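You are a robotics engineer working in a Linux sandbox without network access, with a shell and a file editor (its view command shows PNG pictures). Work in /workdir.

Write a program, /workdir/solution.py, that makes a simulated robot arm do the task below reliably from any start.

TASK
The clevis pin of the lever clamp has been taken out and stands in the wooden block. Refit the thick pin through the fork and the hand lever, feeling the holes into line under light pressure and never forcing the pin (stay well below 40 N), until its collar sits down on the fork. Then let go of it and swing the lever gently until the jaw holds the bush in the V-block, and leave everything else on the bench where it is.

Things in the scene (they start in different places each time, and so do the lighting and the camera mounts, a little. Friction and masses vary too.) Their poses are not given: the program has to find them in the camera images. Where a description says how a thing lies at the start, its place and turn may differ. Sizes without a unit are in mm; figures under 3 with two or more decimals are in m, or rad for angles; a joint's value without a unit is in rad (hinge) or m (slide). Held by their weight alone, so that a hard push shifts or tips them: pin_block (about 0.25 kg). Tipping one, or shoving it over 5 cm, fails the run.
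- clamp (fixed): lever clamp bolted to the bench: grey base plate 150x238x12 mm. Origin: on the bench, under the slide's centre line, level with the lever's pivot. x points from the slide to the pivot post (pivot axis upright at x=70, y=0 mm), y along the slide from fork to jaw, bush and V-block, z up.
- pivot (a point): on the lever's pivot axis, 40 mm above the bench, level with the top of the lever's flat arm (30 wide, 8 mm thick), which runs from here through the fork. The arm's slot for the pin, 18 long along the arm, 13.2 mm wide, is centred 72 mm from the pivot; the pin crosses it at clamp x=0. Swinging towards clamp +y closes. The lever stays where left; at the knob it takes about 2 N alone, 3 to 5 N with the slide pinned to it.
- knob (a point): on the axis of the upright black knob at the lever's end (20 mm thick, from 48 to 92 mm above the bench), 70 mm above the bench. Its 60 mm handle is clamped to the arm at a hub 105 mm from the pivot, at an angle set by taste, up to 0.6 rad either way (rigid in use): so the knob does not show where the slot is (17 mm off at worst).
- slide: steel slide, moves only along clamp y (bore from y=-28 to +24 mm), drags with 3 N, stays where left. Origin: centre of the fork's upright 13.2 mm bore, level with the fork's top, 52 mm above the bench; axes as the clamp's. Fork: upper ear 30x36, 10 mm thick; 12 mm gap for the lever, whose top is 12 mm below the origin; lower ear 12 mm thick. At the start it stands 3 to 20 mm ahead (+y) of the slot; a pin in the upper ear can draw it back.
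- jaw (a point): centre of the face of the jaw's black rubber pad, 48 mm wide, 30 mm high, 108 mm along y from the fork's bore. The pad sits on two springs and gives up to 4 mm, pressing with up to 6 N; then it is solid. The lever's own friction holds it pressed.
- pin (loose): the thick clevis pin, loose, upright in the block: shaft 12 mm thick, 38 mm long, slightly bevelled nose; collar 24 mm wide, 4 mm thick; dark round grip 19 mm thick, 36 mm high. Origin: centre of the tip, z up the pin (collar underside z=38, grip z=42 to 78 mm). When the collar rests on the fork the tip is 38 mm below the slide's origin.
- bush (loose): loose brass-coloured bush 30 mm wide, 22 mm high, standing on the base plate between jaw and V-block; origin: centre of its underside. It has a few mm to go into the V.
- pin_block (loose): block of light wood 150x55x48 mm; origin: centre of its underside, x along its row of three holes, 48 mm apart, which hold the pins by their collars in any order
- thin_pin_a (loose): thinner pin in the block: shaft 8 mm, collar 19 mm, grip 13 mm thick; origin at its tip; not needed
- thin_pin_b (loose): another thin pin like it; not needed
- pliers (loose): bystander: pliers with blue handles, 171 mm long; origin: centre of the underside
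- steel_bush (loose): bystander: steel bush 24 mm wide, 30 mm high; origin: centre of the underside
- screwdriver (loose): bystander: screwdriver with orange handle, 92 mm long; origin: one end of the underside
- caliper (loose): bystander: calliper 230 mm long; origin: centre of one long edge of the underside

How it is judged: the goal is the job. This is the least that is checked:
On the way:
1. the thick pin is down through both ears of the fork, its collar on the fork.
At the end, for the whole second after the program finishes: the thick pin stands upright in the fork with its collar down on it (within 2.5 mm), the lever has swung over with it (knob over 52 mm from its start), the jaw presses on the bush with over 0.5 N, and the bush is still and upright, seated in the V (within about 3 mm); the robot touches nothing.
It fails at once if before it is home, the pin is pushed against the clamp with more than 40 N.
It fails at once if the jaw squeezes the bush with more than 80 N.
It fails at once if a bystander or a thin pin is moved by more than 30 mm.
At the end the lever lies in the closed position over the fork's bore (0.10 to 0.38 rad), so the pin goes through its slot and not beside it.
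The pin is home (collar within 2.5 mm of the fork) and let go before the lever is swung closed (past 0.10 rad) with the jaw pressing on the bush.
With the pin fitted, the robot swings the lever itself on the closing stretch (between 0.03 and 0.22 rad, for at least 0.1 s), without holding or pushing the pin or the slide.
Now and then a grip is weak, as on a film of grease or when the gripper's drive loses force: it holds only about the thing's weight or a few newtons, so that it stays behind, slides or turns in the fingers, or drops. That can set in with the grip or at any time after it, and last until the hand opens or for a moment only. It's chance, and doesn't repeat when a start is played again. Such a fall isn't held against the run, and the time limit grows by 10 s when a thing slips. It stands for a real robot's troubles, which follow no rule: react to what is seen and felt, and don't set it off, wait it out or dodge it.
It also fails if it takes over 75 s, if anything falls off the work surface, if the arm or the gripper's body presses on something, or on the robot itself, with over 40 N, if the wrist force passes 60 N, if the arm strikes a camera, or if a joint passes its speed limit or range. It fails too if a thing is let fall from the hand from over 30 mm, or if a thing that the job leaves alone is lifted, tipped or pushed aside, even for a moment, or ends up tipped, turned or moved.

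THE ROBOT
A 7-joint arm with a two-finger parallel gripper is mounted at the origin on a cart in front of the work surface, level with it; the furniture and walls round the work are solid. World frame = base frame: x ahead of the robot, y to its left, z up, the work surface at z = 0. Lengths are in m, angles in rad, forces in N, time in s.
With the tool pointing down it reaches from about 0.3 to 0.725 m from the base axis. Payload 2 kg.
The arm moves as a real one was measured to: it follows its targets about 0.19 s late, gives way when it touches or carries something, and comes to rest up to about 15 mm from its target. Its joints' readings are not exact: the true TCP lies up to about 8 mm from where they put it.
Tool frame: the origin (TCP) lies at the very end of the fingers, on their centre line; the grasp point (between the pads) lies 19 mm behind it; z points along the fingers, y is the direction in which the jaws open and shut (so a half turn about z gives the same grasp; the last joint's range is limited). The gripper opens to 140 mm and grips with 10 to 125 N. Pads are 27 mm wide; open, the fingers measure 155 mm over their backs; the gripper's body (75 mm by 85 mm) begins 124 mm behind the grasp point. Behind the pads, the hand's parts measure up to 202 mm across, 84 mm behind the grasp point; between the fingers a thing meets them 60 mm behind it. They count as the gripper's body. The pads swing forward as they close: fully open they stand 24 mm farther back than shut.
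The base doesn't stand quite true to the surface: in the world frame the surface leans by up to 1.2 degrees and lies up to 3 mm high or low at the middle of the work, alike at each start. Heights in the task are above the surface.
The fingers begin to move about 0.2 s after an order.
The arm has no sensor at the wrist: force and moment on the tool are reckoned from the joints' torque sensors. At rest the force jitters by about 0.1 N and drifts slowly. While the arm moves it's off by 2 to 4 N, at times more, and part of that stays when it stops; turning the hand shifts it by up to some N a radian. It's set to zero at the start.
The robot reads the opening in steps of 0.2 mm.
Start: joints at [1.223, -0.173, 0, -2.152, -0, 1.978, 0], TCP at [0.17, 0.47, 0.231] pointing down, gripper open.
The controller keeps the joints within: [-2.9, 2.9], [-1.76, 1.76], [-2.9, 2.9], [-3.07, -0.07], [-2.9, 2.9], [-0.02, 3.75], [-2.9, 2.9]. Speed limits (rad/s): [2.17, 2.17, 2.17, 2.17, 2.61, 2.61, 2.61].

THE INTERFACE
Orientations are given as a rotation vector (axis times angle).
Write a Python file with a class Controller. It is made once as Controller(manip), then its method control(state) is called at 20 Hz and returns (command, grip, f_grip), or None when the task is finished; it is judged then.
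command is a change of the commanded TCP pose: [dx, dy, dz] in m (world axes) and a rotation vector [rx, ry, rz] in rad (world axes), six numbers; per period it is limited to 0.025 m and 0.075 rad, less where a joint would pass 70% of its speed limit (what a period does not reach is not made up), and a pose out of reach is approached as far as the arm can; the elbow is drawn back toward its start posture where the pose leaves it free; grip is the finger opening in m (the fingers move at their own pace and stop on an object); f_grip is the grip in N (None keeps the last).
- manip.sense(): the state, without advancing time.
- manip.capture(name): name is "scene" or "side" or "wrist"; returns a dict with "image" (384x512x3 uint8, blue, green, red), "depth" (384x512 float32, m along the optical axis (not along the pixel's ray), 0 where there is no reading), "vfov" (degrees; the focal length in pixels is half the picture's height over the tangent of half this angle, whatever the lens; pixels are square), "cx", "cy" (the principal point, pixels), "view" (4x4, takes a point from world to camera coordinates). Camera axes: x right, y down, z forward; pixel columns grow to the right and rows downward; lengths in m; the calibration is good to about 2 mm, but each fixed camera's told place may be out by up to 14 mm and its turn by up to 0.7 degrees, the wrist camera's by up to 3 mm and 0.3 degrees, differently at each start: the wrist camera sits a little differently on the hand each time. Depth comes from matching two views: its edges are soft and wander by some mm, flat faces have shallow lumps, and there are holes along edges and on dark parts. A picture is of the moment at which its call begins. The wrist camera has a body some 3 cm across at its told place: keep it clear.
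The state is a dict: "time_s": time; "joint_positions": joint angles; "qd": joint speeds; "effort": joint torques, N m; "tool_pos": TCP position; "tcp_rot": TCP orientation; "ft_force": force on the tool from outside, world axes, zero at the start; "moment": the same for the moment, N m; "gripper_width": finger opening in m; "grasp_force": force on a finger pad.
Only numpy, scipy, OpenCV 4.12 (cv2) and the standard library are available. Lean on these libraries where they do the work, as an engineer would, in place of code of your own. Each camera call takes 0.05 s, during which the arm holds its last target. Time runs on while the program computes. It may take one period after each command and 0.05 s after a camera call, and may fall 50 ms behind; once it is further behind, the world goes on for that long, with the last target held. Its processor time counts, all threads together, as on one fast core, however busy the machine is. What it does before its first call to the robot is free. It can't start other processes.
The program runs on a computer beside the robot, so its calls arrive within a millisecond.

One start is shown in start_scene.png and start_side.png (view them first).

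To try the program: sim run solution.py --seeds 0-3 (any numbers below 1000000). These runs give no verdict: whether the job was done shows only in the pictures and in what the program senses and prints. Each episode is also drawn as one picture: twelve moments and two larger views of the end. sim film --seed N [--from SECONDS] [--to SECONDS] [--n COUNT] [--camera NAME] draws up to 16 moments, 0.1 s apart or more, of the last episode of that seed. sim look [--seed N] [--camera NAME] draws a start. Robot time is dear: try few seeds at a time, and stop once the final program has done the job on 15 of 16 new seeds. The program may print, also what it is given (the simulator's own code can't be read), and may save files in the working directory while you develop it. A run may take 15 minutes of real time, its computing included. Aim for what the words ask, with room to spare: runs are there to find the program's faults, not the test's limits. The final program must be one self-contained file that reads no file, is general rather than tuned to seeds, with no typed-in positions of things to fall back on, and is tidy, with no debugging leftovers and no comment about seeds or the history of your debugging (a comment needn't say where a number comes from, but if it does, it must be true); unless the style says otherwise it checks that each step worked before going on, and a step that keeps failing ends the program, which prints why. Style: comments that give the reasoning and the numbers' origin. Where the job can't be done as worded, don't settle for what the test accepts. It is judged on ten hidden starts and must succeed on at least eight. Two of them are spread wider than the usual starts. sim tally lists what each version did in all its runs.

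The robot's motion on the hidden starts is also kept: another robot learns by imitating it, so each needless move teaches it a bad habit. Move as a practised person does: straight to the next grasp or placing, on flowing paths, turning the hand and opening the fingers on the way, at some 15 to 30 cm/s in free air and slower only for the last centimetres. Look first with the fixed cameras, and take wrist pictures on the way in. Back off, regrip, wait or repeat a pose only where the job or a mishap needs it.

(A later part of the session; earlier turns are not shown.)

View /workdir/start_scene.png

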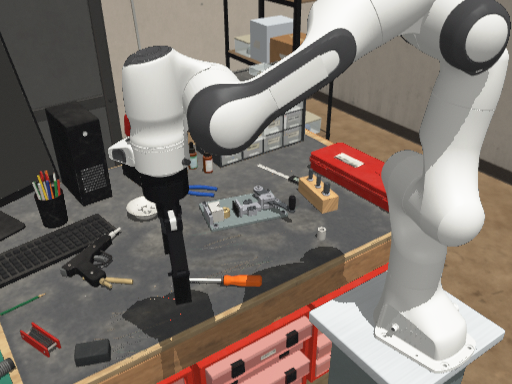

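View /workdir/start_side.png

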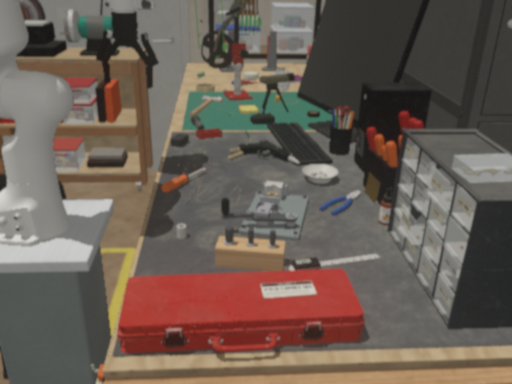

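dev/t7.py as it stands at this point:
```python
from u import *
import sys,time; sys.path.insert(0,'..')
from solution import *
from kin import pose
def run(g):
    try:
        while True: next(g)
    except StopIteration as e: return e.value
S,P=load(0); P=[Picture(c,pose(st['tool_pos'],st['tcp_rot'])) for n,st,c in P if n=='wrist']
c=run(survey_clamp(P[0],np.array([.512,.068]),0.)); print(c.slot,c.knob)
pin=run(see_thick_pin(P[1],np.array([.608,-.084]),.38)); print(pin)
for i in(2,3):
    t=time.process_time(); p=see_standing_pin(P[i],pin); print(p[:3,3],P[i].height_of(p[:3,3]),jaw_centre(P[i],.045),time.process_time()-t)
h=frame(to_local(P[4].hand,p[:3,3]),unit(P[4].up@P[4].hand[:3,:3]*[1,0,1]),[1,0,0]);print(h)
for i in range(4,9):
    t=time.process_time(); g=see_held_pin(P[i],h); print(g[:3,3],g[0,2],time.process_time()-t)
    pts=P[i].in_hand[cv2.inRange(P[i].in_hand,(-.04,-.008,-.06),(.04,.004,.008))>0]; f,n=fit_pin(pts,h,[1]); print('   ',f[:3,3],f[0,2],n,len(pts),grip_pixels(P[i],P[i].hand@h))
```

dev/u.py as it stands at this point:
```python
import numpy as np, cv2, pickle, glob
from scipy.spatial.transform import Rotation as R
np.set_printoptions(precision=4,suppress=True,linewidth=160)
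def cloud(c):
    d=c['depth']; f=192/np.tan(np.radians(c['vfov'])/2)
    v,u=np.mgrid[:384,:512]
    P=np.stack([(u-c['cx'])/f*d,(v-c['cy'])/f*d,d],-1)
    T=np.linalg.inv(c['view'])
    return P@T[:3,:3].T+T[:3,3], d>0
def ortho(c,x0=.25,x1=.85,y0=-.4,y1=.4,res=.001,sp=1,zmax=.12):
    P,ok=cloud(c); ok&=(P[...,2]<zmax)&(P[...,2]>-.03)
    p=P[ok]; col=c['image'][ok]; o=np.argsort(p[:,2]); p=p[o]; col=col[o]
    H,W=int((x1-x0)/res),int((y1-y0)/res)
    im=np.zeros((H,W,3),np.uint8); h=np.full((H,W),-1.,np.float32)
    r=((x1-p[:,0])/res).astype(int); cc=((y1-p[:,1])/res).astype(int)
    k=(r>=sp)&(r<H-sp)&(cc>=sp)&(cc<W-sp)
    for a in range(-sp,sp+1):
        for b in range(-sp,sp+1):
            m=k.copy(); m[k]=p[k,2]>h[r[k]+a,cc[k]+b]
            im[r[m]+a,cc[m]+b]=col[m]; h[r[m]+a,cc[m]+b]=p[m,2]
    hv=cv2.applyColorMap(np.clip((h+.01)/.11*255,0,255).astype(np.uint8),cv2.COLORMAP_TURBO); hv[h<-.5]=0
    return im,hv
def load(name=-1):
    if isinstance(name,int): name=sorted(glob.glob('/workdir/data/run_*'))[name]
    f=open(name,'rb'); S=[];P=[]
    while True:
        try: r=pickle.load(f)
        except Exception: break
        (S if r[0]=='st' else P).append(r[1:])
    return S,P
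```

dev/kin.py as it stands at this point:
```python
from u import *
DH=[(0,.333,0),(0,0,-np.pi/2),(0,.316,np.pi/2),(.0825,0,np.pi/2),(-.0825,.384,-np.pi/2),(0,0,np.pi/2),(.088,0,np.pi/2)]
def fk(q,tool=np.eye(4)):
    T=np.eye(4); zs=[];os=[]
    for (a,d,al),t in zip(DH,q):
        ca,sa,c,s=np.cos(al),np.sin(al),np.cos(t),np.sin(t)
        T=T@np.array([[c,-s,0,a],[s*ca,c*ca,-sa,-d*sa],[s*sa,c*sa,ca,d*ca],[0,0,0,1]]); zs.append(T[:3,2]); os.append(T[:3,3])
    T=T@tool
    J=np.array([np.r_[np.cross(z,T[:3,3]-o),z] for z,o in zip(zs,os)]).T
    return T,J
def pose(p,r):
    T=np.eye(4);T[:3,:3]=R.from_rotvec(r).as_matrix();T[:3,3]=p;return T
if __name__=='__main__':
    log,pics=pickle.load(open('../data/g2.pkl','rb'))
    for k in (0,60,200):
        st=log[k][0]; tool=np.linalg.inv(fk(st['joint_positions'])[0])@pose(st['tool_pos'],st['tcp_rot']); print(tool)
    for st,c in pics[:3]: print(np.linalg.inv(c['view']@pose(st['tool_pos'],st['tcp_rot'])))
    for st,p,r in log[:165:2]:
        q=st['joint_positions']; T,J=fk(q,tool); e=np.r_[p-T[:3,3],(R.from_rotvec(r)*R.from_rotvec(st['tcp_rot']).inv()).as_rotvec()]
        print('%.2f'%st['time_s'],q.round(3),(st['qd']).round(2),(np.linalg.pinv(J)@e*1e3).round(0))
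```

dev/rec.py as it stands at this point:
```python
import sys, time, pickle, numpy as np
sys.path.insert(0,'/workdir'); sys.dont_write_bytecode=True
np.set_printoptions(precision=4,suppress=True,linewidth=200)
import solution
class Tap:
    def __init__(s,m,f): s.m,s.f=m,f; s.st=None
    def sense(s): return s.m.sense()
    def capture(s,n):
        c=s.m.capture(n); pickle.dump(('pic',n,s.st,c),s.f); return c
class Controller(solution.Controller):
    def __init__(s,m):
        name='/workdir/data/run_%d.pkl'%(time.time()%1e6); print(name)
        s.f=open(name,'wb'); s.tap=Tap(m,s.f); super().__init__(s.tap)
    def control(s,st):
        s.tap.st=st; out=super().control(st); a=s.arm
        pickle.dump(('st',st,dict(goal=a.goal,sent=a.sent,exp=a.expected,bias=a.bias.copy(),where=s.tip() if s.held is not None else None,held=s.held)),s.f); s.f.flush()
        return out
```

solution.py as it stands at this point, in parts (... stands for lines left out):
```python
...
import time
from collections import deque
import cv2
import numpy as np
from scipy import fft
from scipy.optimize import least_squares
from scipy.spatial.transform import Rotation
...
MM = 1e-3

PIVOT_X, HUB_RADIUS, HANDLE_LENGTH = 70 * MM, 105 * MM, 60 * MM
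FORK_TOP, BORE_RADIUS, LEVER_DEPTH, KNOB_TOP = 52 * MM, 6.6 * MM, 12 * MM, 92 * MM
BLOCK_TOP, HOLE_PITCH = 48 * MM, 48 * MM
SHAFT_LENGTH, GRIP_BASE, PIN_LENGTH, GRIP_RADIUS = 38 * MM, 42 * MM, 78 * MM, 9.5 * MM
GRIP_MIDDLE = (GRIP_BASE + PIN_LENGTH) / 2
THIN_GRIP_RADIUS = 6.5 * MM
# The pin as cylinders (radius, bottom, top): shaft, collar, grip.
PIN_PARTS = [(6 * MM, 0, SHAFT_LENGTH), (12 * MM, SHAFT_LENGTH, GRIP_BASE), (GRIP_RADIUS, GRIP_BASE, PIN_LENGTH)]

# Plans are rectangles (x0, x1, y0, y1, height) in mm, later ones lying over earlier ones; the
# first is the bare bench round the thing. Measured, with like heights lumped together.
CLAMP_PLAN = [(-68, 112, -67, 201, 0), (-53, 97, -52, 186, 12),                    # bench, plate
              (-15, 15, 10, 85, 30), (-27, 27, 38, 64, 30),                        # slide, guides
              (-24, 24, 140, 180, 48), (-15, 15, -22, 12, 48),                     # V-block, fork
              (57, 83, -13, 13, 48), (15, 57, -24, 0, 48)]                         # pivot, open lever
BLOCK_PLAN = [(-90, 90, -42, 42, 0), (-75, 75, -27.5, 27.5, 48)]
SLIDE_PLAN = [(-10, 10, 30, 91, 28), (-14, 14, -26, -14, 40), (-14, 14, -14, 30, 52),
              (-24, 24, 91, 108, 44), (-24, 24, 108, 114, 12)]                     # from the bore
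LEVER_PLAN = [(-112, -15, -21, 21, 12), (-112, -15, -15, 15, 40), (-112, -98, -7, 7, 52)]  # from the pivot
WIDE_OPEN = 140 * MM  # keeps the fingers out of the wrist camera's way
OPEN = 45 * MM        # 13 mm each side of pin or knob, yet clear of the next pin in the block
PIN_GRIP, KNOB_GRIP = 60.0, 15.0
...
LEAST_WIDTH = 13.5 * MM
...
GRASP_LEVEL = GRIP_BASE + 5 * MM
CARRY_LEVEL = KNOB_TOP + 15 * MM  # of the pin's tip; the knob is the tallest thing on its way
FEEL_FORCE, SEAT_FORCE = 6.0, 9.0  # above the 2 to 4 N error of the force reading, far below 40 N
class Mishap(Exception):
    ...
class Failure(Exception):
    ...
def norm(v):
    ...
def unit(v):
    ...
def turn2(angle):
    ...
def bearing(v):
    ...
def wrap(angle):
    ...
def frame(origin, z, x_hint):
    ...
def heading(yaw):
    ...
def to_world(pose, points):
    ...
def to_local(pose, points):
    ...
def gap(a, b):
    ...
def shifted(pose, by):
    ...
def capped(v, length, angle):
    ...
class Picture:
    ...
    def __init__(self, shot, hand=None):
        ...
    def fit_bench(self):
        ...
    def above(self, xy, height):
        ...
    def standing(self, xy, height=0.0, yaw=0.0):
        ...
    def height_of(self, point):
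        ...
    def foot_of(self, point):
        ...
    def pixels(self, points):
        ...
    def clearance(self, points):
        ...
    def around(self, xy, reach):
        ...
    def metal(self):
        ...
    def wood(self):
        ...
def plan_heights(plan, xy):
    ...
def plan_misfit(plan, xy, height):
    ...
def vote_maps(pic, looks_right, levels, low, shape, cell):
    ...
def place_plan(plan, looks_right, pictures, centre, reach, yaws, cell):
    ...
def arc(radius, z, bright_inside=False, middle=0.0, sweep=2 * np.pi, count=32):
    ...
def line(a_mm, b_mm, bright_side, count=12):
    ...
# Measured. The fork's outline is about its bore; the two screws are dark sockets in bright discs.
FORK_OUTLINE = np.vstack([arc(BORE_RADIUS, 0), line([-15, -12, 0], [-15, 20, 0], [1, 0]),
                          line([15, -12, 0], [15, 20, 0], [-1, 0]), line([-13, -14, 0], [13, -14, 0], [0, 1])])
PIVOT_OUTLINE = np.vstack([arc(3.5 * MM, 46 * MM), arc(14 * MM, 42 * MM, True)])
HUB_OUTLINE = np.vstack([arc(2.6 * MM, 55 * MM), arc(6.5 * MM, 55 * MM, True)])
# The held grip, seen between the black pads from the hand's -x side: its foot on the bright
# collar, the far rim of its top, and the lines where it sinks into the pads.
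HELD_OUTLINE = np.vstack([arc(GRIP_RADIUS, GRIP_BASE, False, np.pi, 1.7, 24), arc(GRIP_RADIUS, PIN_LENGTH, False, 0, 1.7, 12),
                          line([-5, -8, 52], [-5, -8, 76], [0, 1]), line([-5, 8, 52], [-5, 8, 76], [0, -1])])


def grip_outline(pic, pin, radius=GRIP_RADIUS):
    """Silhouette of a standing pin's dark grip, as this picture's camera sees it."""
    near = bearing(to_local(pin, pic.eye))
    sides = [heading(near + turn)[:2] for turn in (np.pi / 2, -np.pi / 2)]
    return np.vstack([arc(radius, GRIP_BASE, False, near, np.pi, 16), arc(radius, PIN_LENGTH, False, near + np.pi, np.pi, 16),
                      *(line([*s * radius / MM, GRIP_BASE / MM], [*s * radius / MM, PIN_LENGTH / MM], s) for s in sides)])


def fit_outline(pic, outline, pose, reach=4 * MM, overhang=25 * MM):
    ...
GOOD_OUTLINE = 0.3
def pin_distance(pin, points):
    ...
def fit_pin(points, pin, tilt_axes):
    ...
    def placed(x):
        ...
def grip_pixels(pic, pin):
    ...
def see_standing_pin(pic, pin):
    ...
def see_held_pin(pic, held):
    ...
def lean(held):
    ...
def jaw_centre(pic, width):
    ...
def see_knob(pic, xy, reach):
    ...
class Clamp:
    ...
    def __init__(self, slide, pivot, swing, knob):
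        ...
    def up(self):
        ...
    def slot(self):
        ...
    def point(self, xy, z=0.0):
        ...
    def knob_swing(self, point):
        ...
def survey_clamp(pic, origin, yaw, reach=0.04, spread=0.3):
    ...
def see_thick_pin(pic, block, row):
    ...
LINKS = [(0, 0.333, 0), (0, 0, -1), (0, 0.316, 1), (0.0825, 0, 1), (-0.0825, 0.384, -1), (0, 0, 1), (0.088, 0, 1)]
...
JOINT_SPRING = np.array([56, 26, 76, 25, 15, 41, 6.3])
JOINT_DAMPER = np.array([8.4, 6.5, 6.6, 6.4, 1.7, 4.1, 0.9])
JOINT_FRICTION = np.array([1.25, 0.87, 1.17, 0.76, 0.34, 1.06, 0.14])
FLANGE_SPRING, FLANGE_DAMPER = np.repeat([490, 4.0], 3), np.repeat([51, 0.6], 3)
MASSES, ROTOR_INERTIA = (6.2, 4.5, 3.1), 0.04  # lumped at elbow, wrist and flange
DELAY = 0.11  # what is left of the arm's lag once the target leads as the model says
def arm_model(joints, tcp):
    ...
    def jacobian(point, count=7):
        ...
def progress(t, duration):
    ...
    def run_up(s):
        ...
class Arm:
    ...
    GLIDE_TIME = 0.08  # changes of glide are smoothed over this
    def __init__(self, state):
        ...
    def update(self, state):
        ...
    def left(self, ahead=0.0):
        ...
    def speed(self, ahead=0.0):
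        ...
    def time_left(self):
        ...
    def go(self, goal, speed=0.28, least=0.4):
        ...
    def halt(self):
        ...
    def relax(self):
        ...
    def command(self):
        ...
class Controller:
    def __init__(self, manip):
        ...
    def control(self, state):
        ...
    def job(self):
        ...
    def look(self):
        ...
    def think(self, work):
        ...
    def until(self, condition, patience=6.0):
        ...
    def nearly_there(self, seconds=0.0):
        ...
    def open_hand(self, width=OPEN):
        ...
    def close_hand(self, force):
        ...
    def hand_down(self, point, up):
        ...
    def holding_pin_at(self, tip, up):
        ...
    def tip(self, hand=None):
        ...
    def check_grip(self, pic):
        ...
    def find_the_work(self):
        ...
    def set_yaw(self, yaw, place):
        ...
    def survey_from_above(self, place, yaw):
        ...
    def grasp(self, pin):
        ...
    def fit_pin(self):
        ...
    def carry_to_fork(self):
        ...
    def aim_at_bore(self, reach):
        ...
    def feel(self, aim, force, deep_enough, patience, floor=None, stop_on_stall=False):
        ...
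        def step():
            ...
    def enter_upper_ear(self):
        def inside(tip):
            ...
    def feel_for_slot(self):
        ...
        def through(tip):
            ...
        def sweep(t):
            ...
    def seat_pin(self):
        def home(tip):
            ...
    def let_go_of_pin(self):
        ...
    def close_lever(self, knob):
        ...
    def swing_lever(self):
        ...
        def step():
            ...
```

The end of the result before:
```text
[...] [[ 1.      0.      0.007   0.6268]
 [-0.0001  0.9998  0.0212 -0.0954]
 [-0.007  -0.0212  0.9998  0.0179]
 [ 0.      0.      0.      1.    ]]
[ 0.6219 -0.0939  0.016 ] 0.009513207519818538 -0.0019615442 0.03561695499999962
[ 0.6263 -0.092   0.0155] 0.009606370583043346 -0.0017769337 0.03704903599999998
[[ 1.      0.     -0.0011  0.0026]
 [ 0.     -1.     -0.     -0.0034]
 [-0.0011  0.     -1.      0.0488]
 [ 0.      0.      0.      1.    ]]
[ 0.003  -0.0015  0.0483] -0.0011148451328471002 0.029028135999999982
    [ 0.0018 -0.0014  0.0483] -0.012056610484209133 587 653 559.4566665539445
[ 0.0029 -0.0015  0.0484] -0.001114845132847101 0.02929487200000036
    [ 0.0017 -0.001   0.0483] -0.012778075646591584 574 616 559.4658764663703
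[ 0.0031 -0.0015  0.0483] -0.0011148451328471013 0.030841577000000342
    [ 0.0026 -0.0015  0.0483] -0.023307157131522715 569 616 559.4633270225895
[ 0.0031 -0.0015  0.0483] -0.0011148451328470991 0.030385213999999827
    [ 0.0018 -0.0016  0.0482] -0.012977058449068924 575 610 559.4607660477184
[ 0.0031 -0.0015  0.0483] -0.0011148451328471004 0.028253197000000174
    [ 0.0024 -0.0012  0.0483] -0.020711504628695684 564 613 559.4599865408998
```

```bash
cd /workdir/dev; cat >> t7.py <<'E'
import solution
ims=[]
def draw(p,o,ps,col=(0,0,255),im=None):
    if im is None: im=cv2.resize(p.image[170:270,200:300],None,fx=8,fy=8,interpolation=cv2.INTER_CUBIC)
    seen=p.clearance(to_world(ps,o[:,:3]))>-.025
    for u,s in zip(p.pixels(to_world(ps,o[:,:3])),seen): cv2.circle(im,tuple(int(x) for x in (u-[200,170])*8+4),2 if s else 1,col,-1)
    return im
for i in(2,3):
    p=see_standing_pin(P[i],pin); im=draw(P[i],grip_outline(P[i],p),p)
    solution.GOOD_OUTLINE=9; p=see_standing_pin(P[i],pin); solution.GOOD_OUTLINE=.3; print(p[:3,3]); ims.append(draw(P[i],grip_outline(P[i],p),p,(0,255,0),im))
for i in(4,8):
    g=see_held_pin(P[i],h); ims.append(draw(P[i],np.vstack([HELD_OUTLINE,arc(.006,0.001),arc(.012,.042)]),P[i].hand@g))
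cv2.imwrite('../pics/a.png',np.vstack([np.hstack(ims[:2]),np.hstack(ims[2:])]))
E
OMP_NUM_THREADS=1 python3 t7.py | tail -2
```

View /workdir/pics/a.png

```text
[ 0.6238 -0.0946  0.016 ]
[ 0.6243 -0.0917  0.0155]
```

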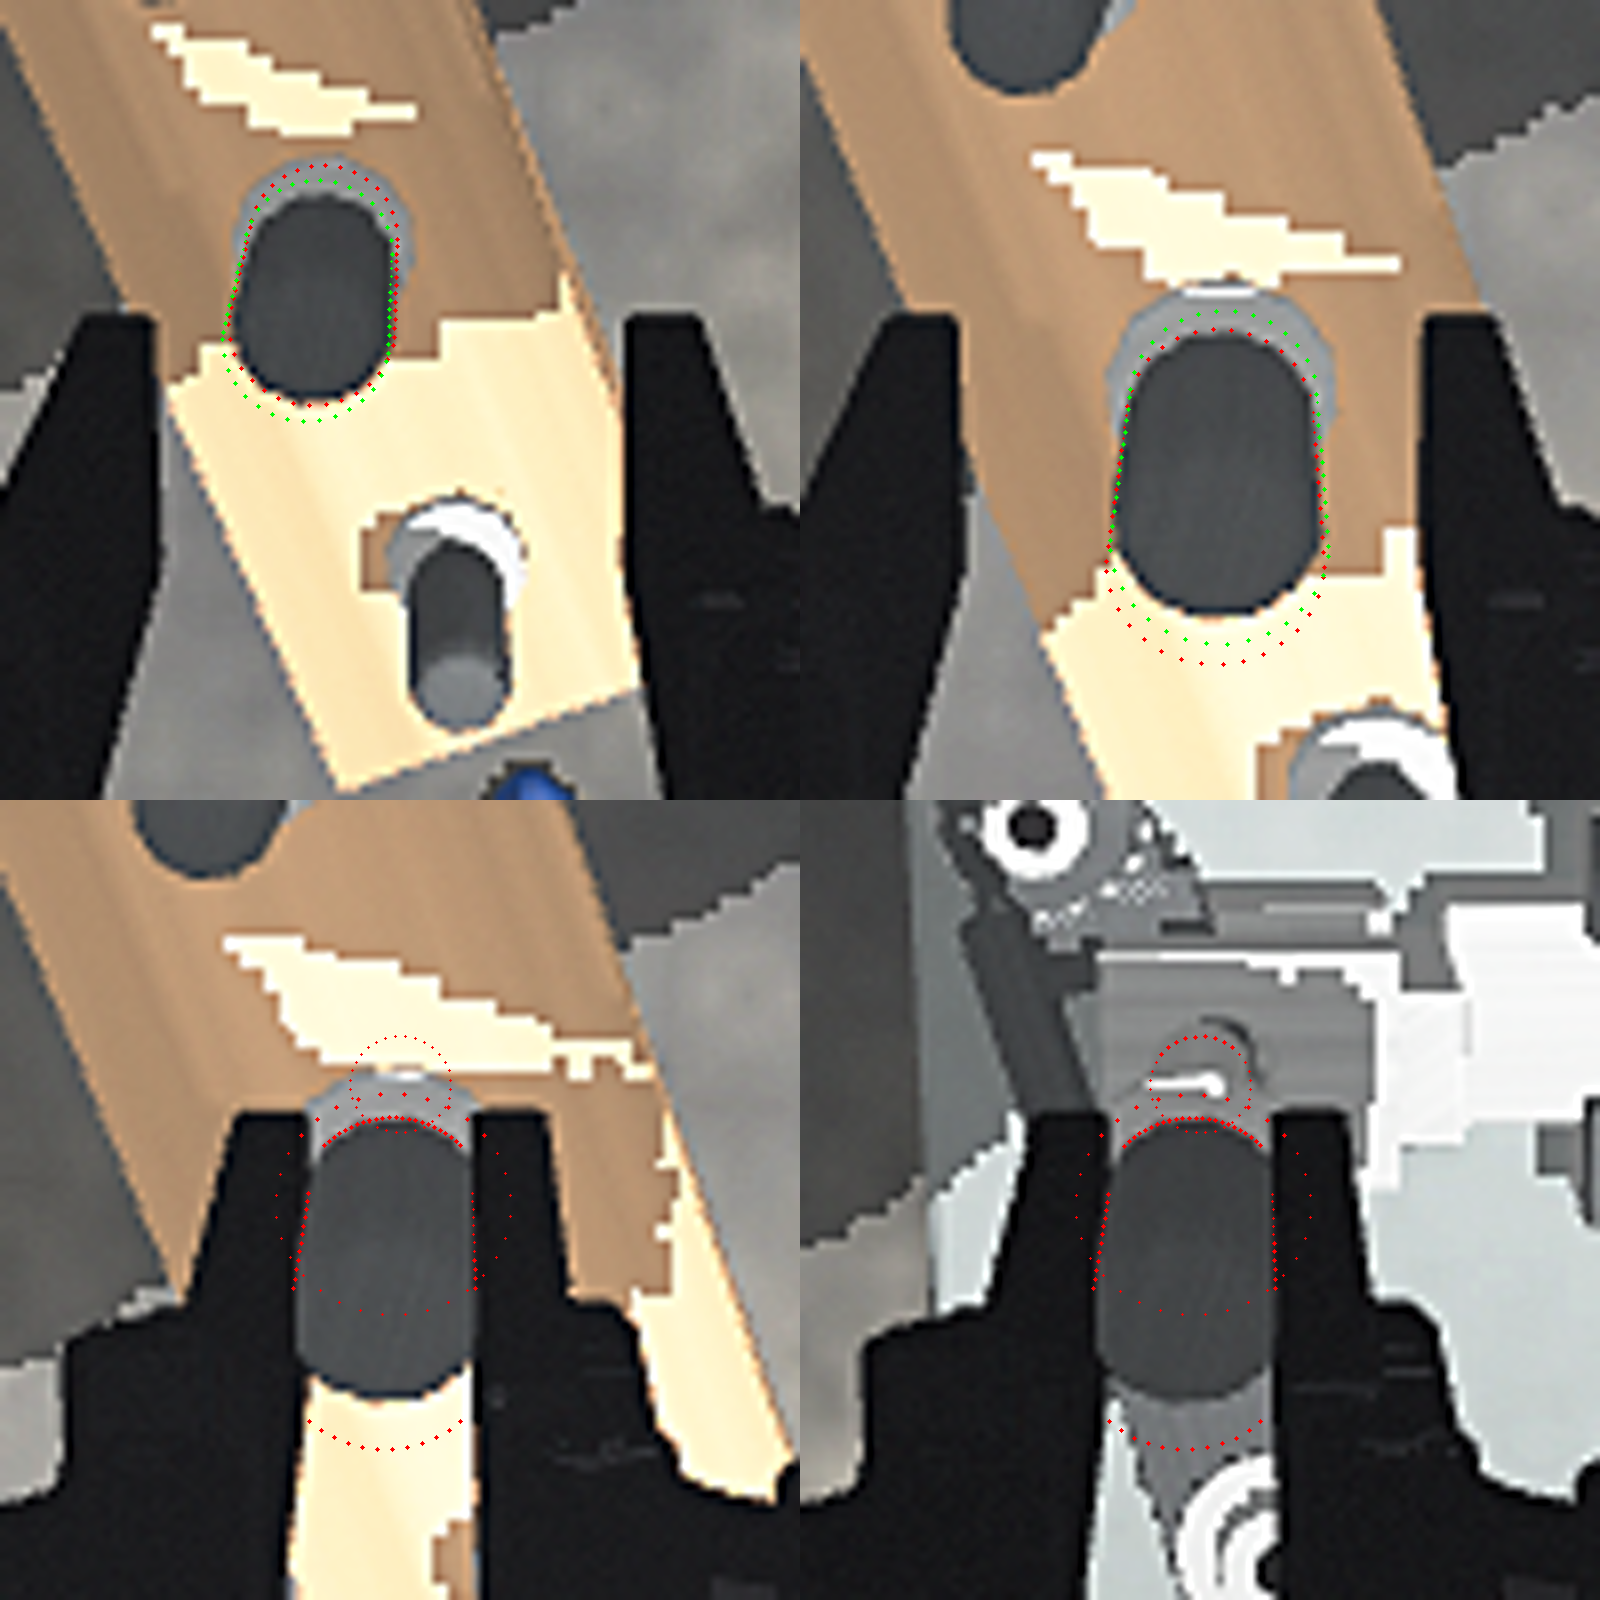

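```bash
cd /workdir/dev; cat > t8.py <<'E'
from u import *
import sys,time; sys.path.insert(0,'..')
from solution import *
from kin import pose
import solution
S,P=load(0); P=[Picture(c,pose(st['tool_pos'],st['tcp_rot'])) for n,st,c in P if n=='wrist']
_,G=pickle.load(open('../data/g2.pkl','rb')); G=[Picture(c,pose(st['tool_pos'],st['tcp_rot'])) for st,c in G]
ims=[]
for p,xy in ((P[1],[.6268,-.0954]),(P[2],[.6245,-.0944]),(P[3],[.6245,-.092]),(G[0],[.627,-.097])):
    pin=p.standing(np.array(xy),.010); near=bearing(to_local(pin,p.eye))
    solution.GOOD_OUTLINE=9; d=see_standing_pin(p,pin)
    sh=p.shade; p.shade=cv2.cvtColor(p.image,cv2.COLOR_BGR2HSV)[...,1].astype(np.float32)/100
    o=np.vstack([arc(.012,.038,False,near,2.8),arc(.012,.042,False,near+1.7,.5,8),arc(.012,.042,False,near-1.7,.5,8)])
    c,s=fit_outline(p,o,pin,.004,.1); p.shade=sh
    print('collar',c[:3,3],s,'depth',d[:3,3])
    for name,z,m in(('base',.042,near),('top',.078,near+np.pi),('side',.06,near+np.pi/2),('side',.06,near-np.pi/2)):
        for a in((-1,-.5,0,.5,1) if name!='side' else (0,)):
            r=np.arange(5,13,.05)*MM; pts=to_world(c,np.c_[r[:,None]*heading(m+a)[:2],r*0+z])
            g=cv2.remap(cv2.cvtColor(p.image,cv2.COLOR_BGR2GRAY).astype(np.float32),p.pixels(pts)[None],None,1)[0]
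            k=np.argmax(g>g[:10].mean()+35); hi=g[min(k+20,len(g)-1)]; k=np.argmax(g>(g[:10].mean()+hi)/2)
            print('%s %.1f'%(name,r[k]/MM),end=' ')
    print()
    u0=p.pixels(to_world(c,np.array([0,0,.058]))).astype(int)-30
    im=cv2.resize(p.image[u0[1]:u0[1]+60,u0[0]:u0[0]+60],None,fx=14,fy=14,interpolation=cv2.INTER_CUBIC); im=cv2.convertScaleAbs(im,alpha=1.6)
    for oo in(arc(.012,.038),arc(.012,.042),arc(.0095,.042),arc(.0095,.078)):
        for u in p.pixels(to_world(c,oo[:,:3])): cv2.circle(im,tuple(int(x) for x in (u-u0)*14+7),2,(0,0,255),-1)
    ims.append(im)
cv2.imwrite('../pics/a.png',np.vstack([np.hstack(ims[:2]),np.hstack(ims[2:])]))
E
OMP_NUM_THREADS=1 python3 t8.py
```

View /workdir/pics/a.png

```text
collar [ 0.625  -0.0947  0.0179] 0.728644847869873 depth [ 0.6241 -0.0943  0.0175]
base 8.3 base 8.0 base 7.7 base 7.8 base 8.5 top 7.1 top 6.1 top 5.9 top 6.1 top 7.0 side 9.1 side 9.7 
collar [ 0.624  -0.0941  0.0165] 0.8408409953117371 depth [ 0.6239 -0.0945  0.016 ]
base 8.2 base 8.3 base 8.3 base 8.2 base 8.3 top 7.9 top 7.0 top 7.2 top 7.1 top 7.8 side 9.5 side 9.4 
collar [ 0.6249 -0.0919  0.0159] 0.7080661654472351 depth [ 0.6244 -0.0917  0.0156]
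base 8.5 base 7.9 base 8.1 base 8.4 base 8.7 top 7.5 top 6.4 top 6.2 top 6.8 top 7.0 side 9.6 side 9.4 
collar [ 0.6266 -0.0971  0.0217] 0.7252307534217834 depth [ 0.626  -0.0965  0.0209]
base 7.2 base 7.8 base 8.6 base 8.5 base 7.6 top 5.0 top 5.7 top 5.6 top 5.6 top 5.0 side 9.6 side 8.9
```

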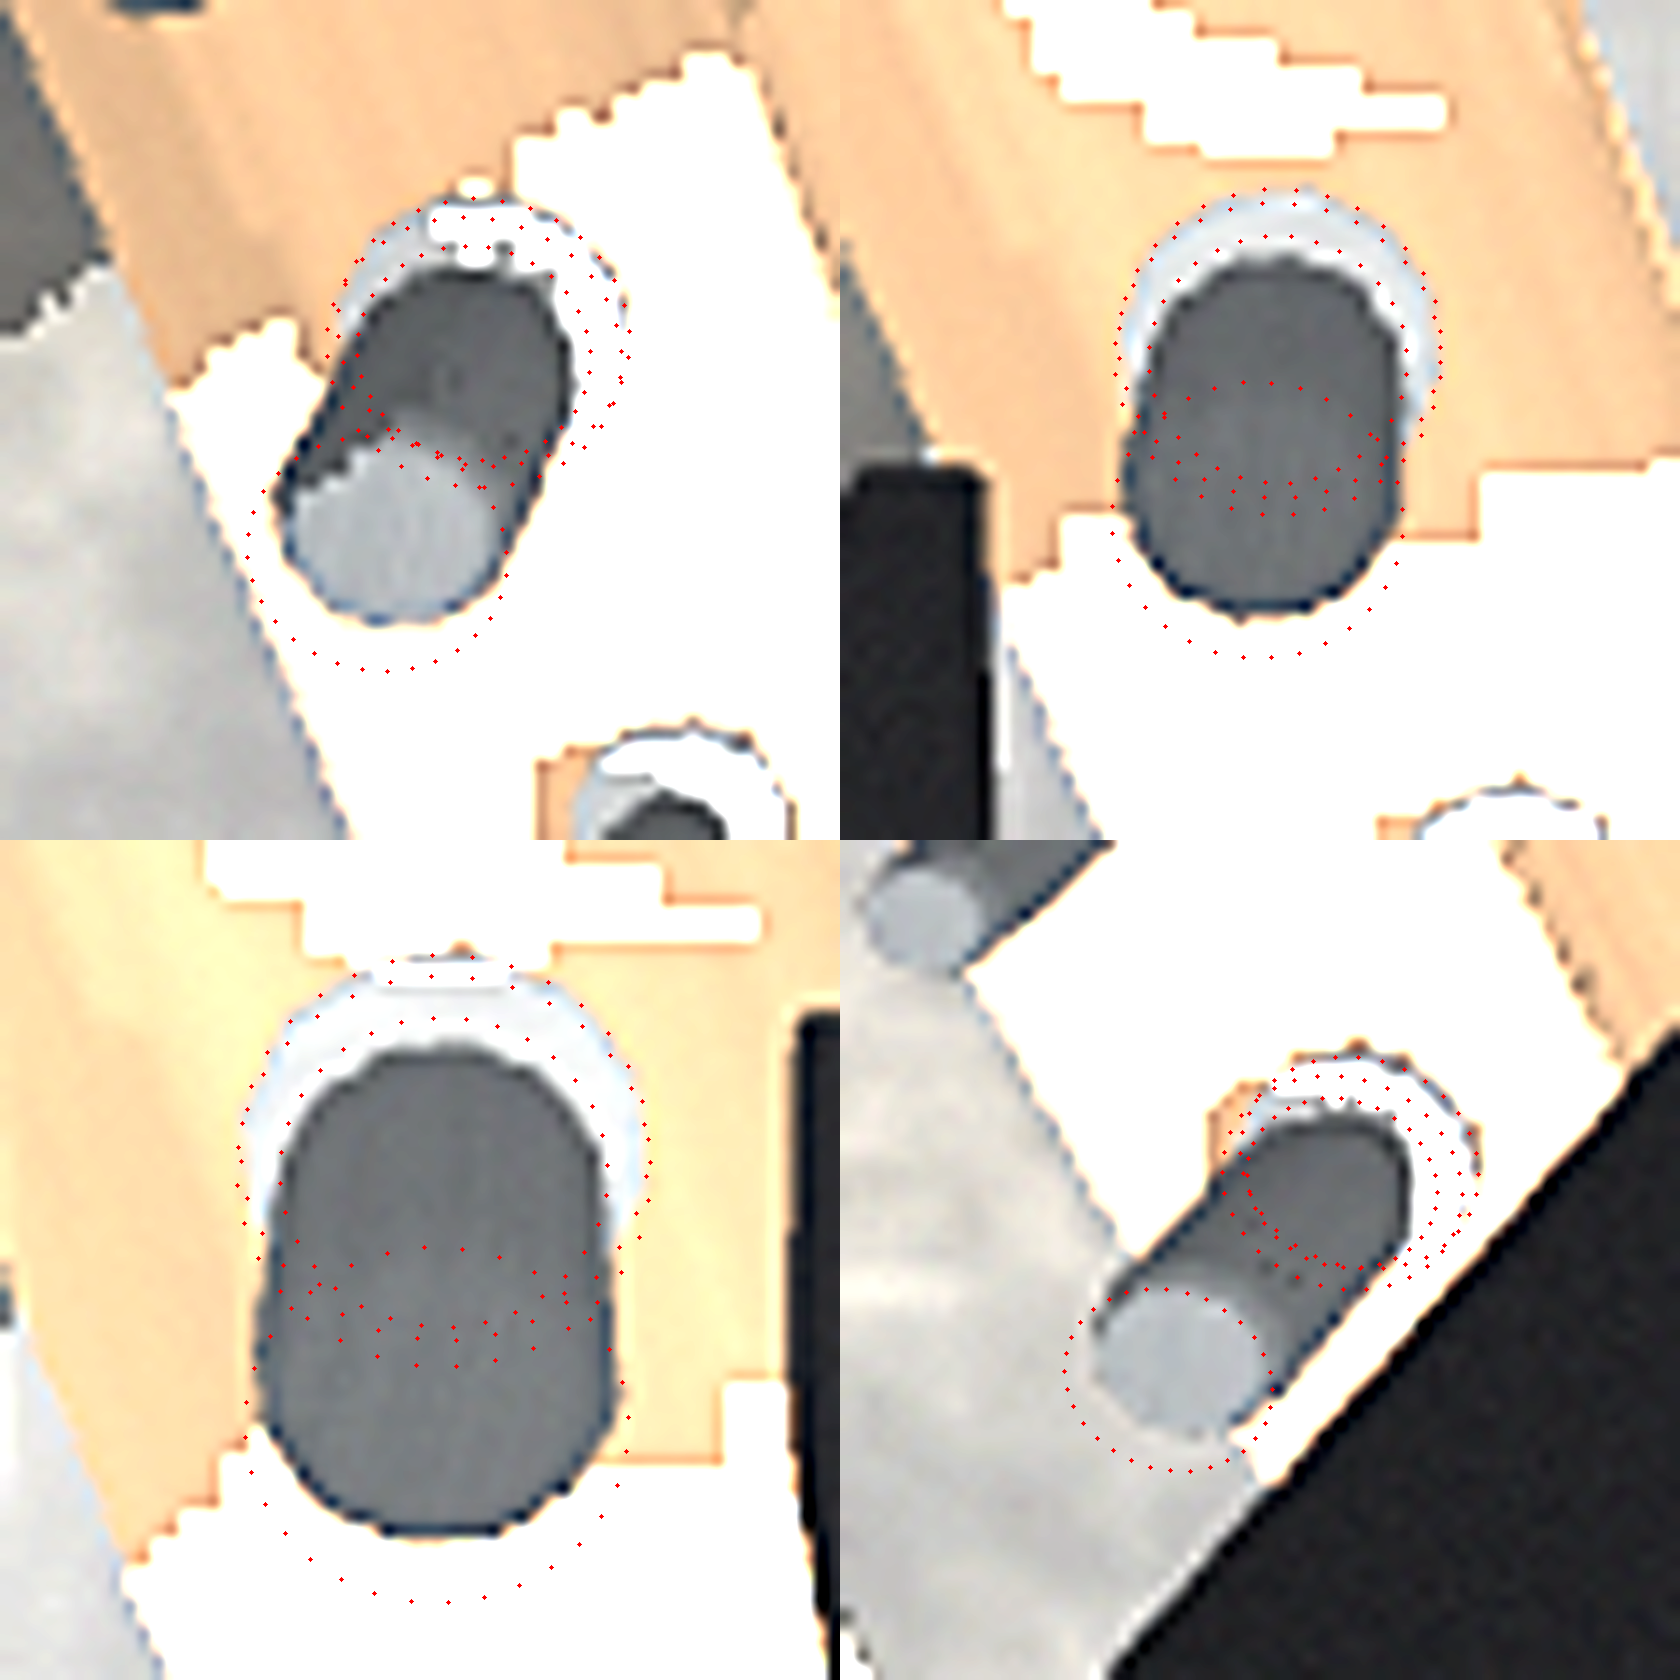

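```bash
cd /workdir; python3 - <<'E'
s=open('solution.py').read()
s=s.replace("THIN_GRIP_RADIUS = 6.5 * MM\n","THIN_GRIP_RADIUS = 6.5 * MM\nFOOT_CHAMFER, TOP_CHAMFER = 1.4 * MM, 2.5 * MM  # measured: the grip's outline is this much narrower at its ends\n")
s=s.replace("np.vstack([arc(GRIP_RADIUS, GRIP_BASE, False, np.pi, 1.7, 24), arc(GRIP_RADIUS, PIN_LENGTH, False, 0, 1.7, 12),\n                          line([-5, -8, 52], [-5, -8, 76], [0, 1]), line([-5, 8, 52], [-5, 8, 76], [0, -1])])",
"np.vstack([arc(GRIP_RADIUS - FOOT_CHAMFER, GRIP_BASE, False, np.pi, 1.8, 24),\n                          arc(GRIP_RADIUS - TOP_CHAMFER, PIN_LENGTH, False, 0, 1.4, 10),\n                          line([-5, -8.2, 54], [-5, -8.2, 76], [0, 1]), line([-5, 8.2, 54], [-5, 8.2, 76], [0, -1])])")
s=s.replace("""    return np.vstack([arc(radius, GRIP_BASE, False, near, np.pi, 16), arc(radius, PIN_LENGTH, False, near + np.pi, np.pi, 16),
                      *(line([*s * radius / MM, GRIP_BASE / MM], [*s * radius / MM, PIN_LENGTH / MM], s) for s in sides)])""",
"""    return np.vstack([arc(radius - FOOT_CHAMFER, GRIP_BASE, False, near, 2.4, 16),
                      arc(radius - TOP_CHAMFER, PIN_LENGTH, False, near + np.pi, 1.8, 12),
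                      *(line([*s * radius / MM, 48], [*s * radius / MM, 72], s) for s in sides)])""")
open('solution.py','w').write(s)
E
cd dev; OMP_NUM_THREADS=1 python3 t7.py; cd ..; sim run dev/rec.py --seeds 0
```

```text
survey 1.19 0.83 0.90 0.69 [0.5344 0.0579] 0.05543075299139571 -0.007 -0.2899999999999998 -0.26760596005967513 [0.0699 0.0069] 0.10519765066896185 196
[ 0.     -0.0123] [-0.0907 -0.0286]
hole 0.35 0.89 [-0.0017 -0.003 ]
hole 0.89 0.42 [-0.002   0.0008]
hole 0.45 0.89 [-0.0003 -0.0027]
[[ 1.      0.      0.007   0.6245]
 [-0.0001  0.9998  0.0212 -0.0945]
 [-0.007  -0.0212  0.9998  0.0179]
 [ 0.      0.      0.      1.    ]]
[ 0.6243 -0.0941  0.016 ] 0.009513207519818538 -0.0019615442 0.03393935600000031
[ 0.6248 -0.092   0.0155] 0.009606370597680687 -0.0017769337 0.035824701999999764
[[ 1.      0.     -0.0011  0.0012]
 [ 0.     -1.     -0.     -0.0034]
 [-0.0011  0.     -1.      0.0488]
 [ 0.      0.      0.      1.    ]]
[ 0.0016 -0.0015  0.0484] -0.001114845132847098 0.03028547700000006
    [ 0.0018 -0.0014  0.0483] -0.012056953607202537 587 653 562.5029866107583
[ 0.0016 -0.0015  0.0484] -0.001114845132847101 0.026926025999999936
    [ 0.0017 -0.001   0.0483] -0.012746787740261323 574 616 562.5122914472543
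[ 0.0015 -0.0015  0.0483] -0.0011148451328471033 0.031132479000000046
    [ 0.0026 -0.0015  0.0483] -0.023307154654557037 569 616 562.5097221964685
[ 0.0016 -0.0014  0.0482] -0.0011148451328470994 0.028119978000000323
    [ 0.0019 -0.0016  0.0482] -0.013275110780041587 575 610 562.5071314303816
[ 0.0016 -0.0015  0.0484] -0.0011148451328470998 0.02812307299999972
    [ 0.0024 -0.0012  0.0483] -0.020807437467503364 564 613 562.5063453882865
[ 0.6238 -0.0946  0.016 ]
[ 0.6243 -0.0917  0.0155]
seed 0: ran (17.3 s)
  peaks (forces smoothed over 0.04 s; joint_speed as a share of its limit): {'wrist_N': 8.76, 'joint_speed': 0.36}
  printed:
    /workdir/data/run_225264.pkl
    coarse 0.47931284 [0.51  0.066] -0.021592653589795674 0.8640258 [ 0.6104 -0.086 ] 0.38898948050870974
    survey 1.16 0.83 0.89 0.61 [0.5344 0.0582] 0.06086700429579356 -0.007 -0.2899999999999998 -0.2613115162019647 [0.0696 0.0065] 0.10520865537168392 203
    clamp [0.5332 0.0508 0.0595] [ 0.     -0.0122] [-0.0921 -0.0281]
    hole 0.33 0.87 [-0.0016  0.0043]
    hole 0.84 0.51 [-0.0015  0.0005]
    hole 0.45 0.87 [ 0.    -0.003]
    pin [ 0.6241 -0.0927  0.016 ] 0.009667870042784773 [-0.0004  0.0018 -0.    ]
    4.90 held [ 0.736  -1.5195 47.4923] -0.00013980753335898495 [-0.1869 -1.6992 47.3837]
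    5.45 held [ 0.7635 -1.507  47.5401] -0.000139807533358985
    6.45 held [ 0.7387 -1.4913 47.5182] -0.00013980753335898581
    6.45 bore 0.65 [533.1016  50.8788  58.881 ] [  8.1523 -15.7254  50.1811]
    6.90 held [ 0.8208 -1.4866 47.5403] -0.00013980753335898606
    6.90 bore 0.46 [533.131   51.2832  59.1212] [-0.2689 -1.1404 42.2823]
    7.60 held [ 0.8516 -1.4782 47.5456] -0.00013980753335898473
    8.25 held [ 0.7723 -1.5167 47.4262] -0.00013980753335898516
    8.70 feel [ 0.4514  0.4331 -3.9822] [-2.5414 -0.5656  5.1119] False
    8.85 feel [ 0.5219  0.8125 -6.2216] [-1.9553  0.3728  2.5808] True
    9.35 feel [  0.0708 -10.5858  -9.7747] [-1.5133  2.4189  1.8248] True
    9.90 held [ 0.8369 -1.5187 47.5701] -0.00013980753335898703
    10.05 feel [ -0.0856 -12.1469 -16.234 ] [-2.4771 -0.5389  2.1015] True
    10.60 held [ 0.7302 -1.5304 47.3076] -0.00013980753335898213
    11.05 feel [  0.0754 -11.4239 -35.5135] [-1.7465  1.8758  0.9272] True
    11.45 feel [  0.2831 -11.2248 -39.0633] [-5.222   0.9488  4.3967] True
    home (np.float64(-0.000255920068506707), array([ 0.0001, -0.0106, -0.0389]))
    knob [-0.091  -0.0261 -0.0007] -0.011365745880541333
    13.00 swing -0.263 -0.264 push 0.0
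    13.05 swing -0.263 -0.264 push 0.1
    13.10 swing -0.263 -0.262 push 0.0
    13.15 swing -0.263 -0.257 push 0.1
    13.20 swing -0.263 -0.248 push 0.5
    13.25 swing -0.261 -0.235 push 1.2
    13.30 swing -0.257 -0.218 push 1.9
    13.35 swing -0.246 -0.195 push 1.3
    13.40 swing -0.226 -0.170 push 1.1
    13.45 swing -0.200 -0.143 push 0.5
    13.50 swing -0.171 -0.115 push 0.3
    13.55 swing -0.141 -0.086 push 0.4
    13.60 swing -0.113 -0.057 push 1.1
    13.65 swing -0.085 -0.027 push 1.6
    13.70 swing -0.058 0.002 push 1.2
    13.75 swing -0.030 0.032 push 0.6
    13.80 swing -0.002 0.062 push 0.3
    13.85 swing 0.028 0.091 push -0.0
    13.90 swing 0.059 0.119 push -0.5
    13.95 swing 0.090 0.142 push 0.3
    14.00 swing 0.121 0.161 push 0.1
    14.05 swing 0.145 0.175 push 0.2
    14.10 swing 0.162 0.188 push 1.1
    14.15 swing 0.171 0.198 push 1.3
    14.20 swing 0.176 0.208 push 2.0
    14.25 swing 0.179 0.218 push 2.0
    14.30 swing 0.184 0.227 push 2.5
    14.35 swing 0.194 0.236 push 2.5
    14.40 swing 0.206 0.244 push 3.4
    14.45 swing 0.219 0.253 push 3.8
    14.50 swing 0.229 0.261 push 3.8
    14.55 swing 0.235 0.270 push 4.4
    14.60 swing 0.240 0.278 push 4.9
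    14.65 swing 0.245 0.287 push 4.9
    14.70 swing 0.252 0.295 push 4.7
    14.75 swing 0.260 0.304 push 4.9
    14.80 swing 0.269 0.312 push 5.2
    14.85 swing 0.278 0.321 push 6.0
    14.90 swing 0.283 0.329 push 7.5
    14.95 swing 0.283 0.338 push 8.5
    end True 0.28341956731251294 0.2758572979741799
seed 0 drawn, picture: /workdir/pics/film_19_0.png
1 run
```

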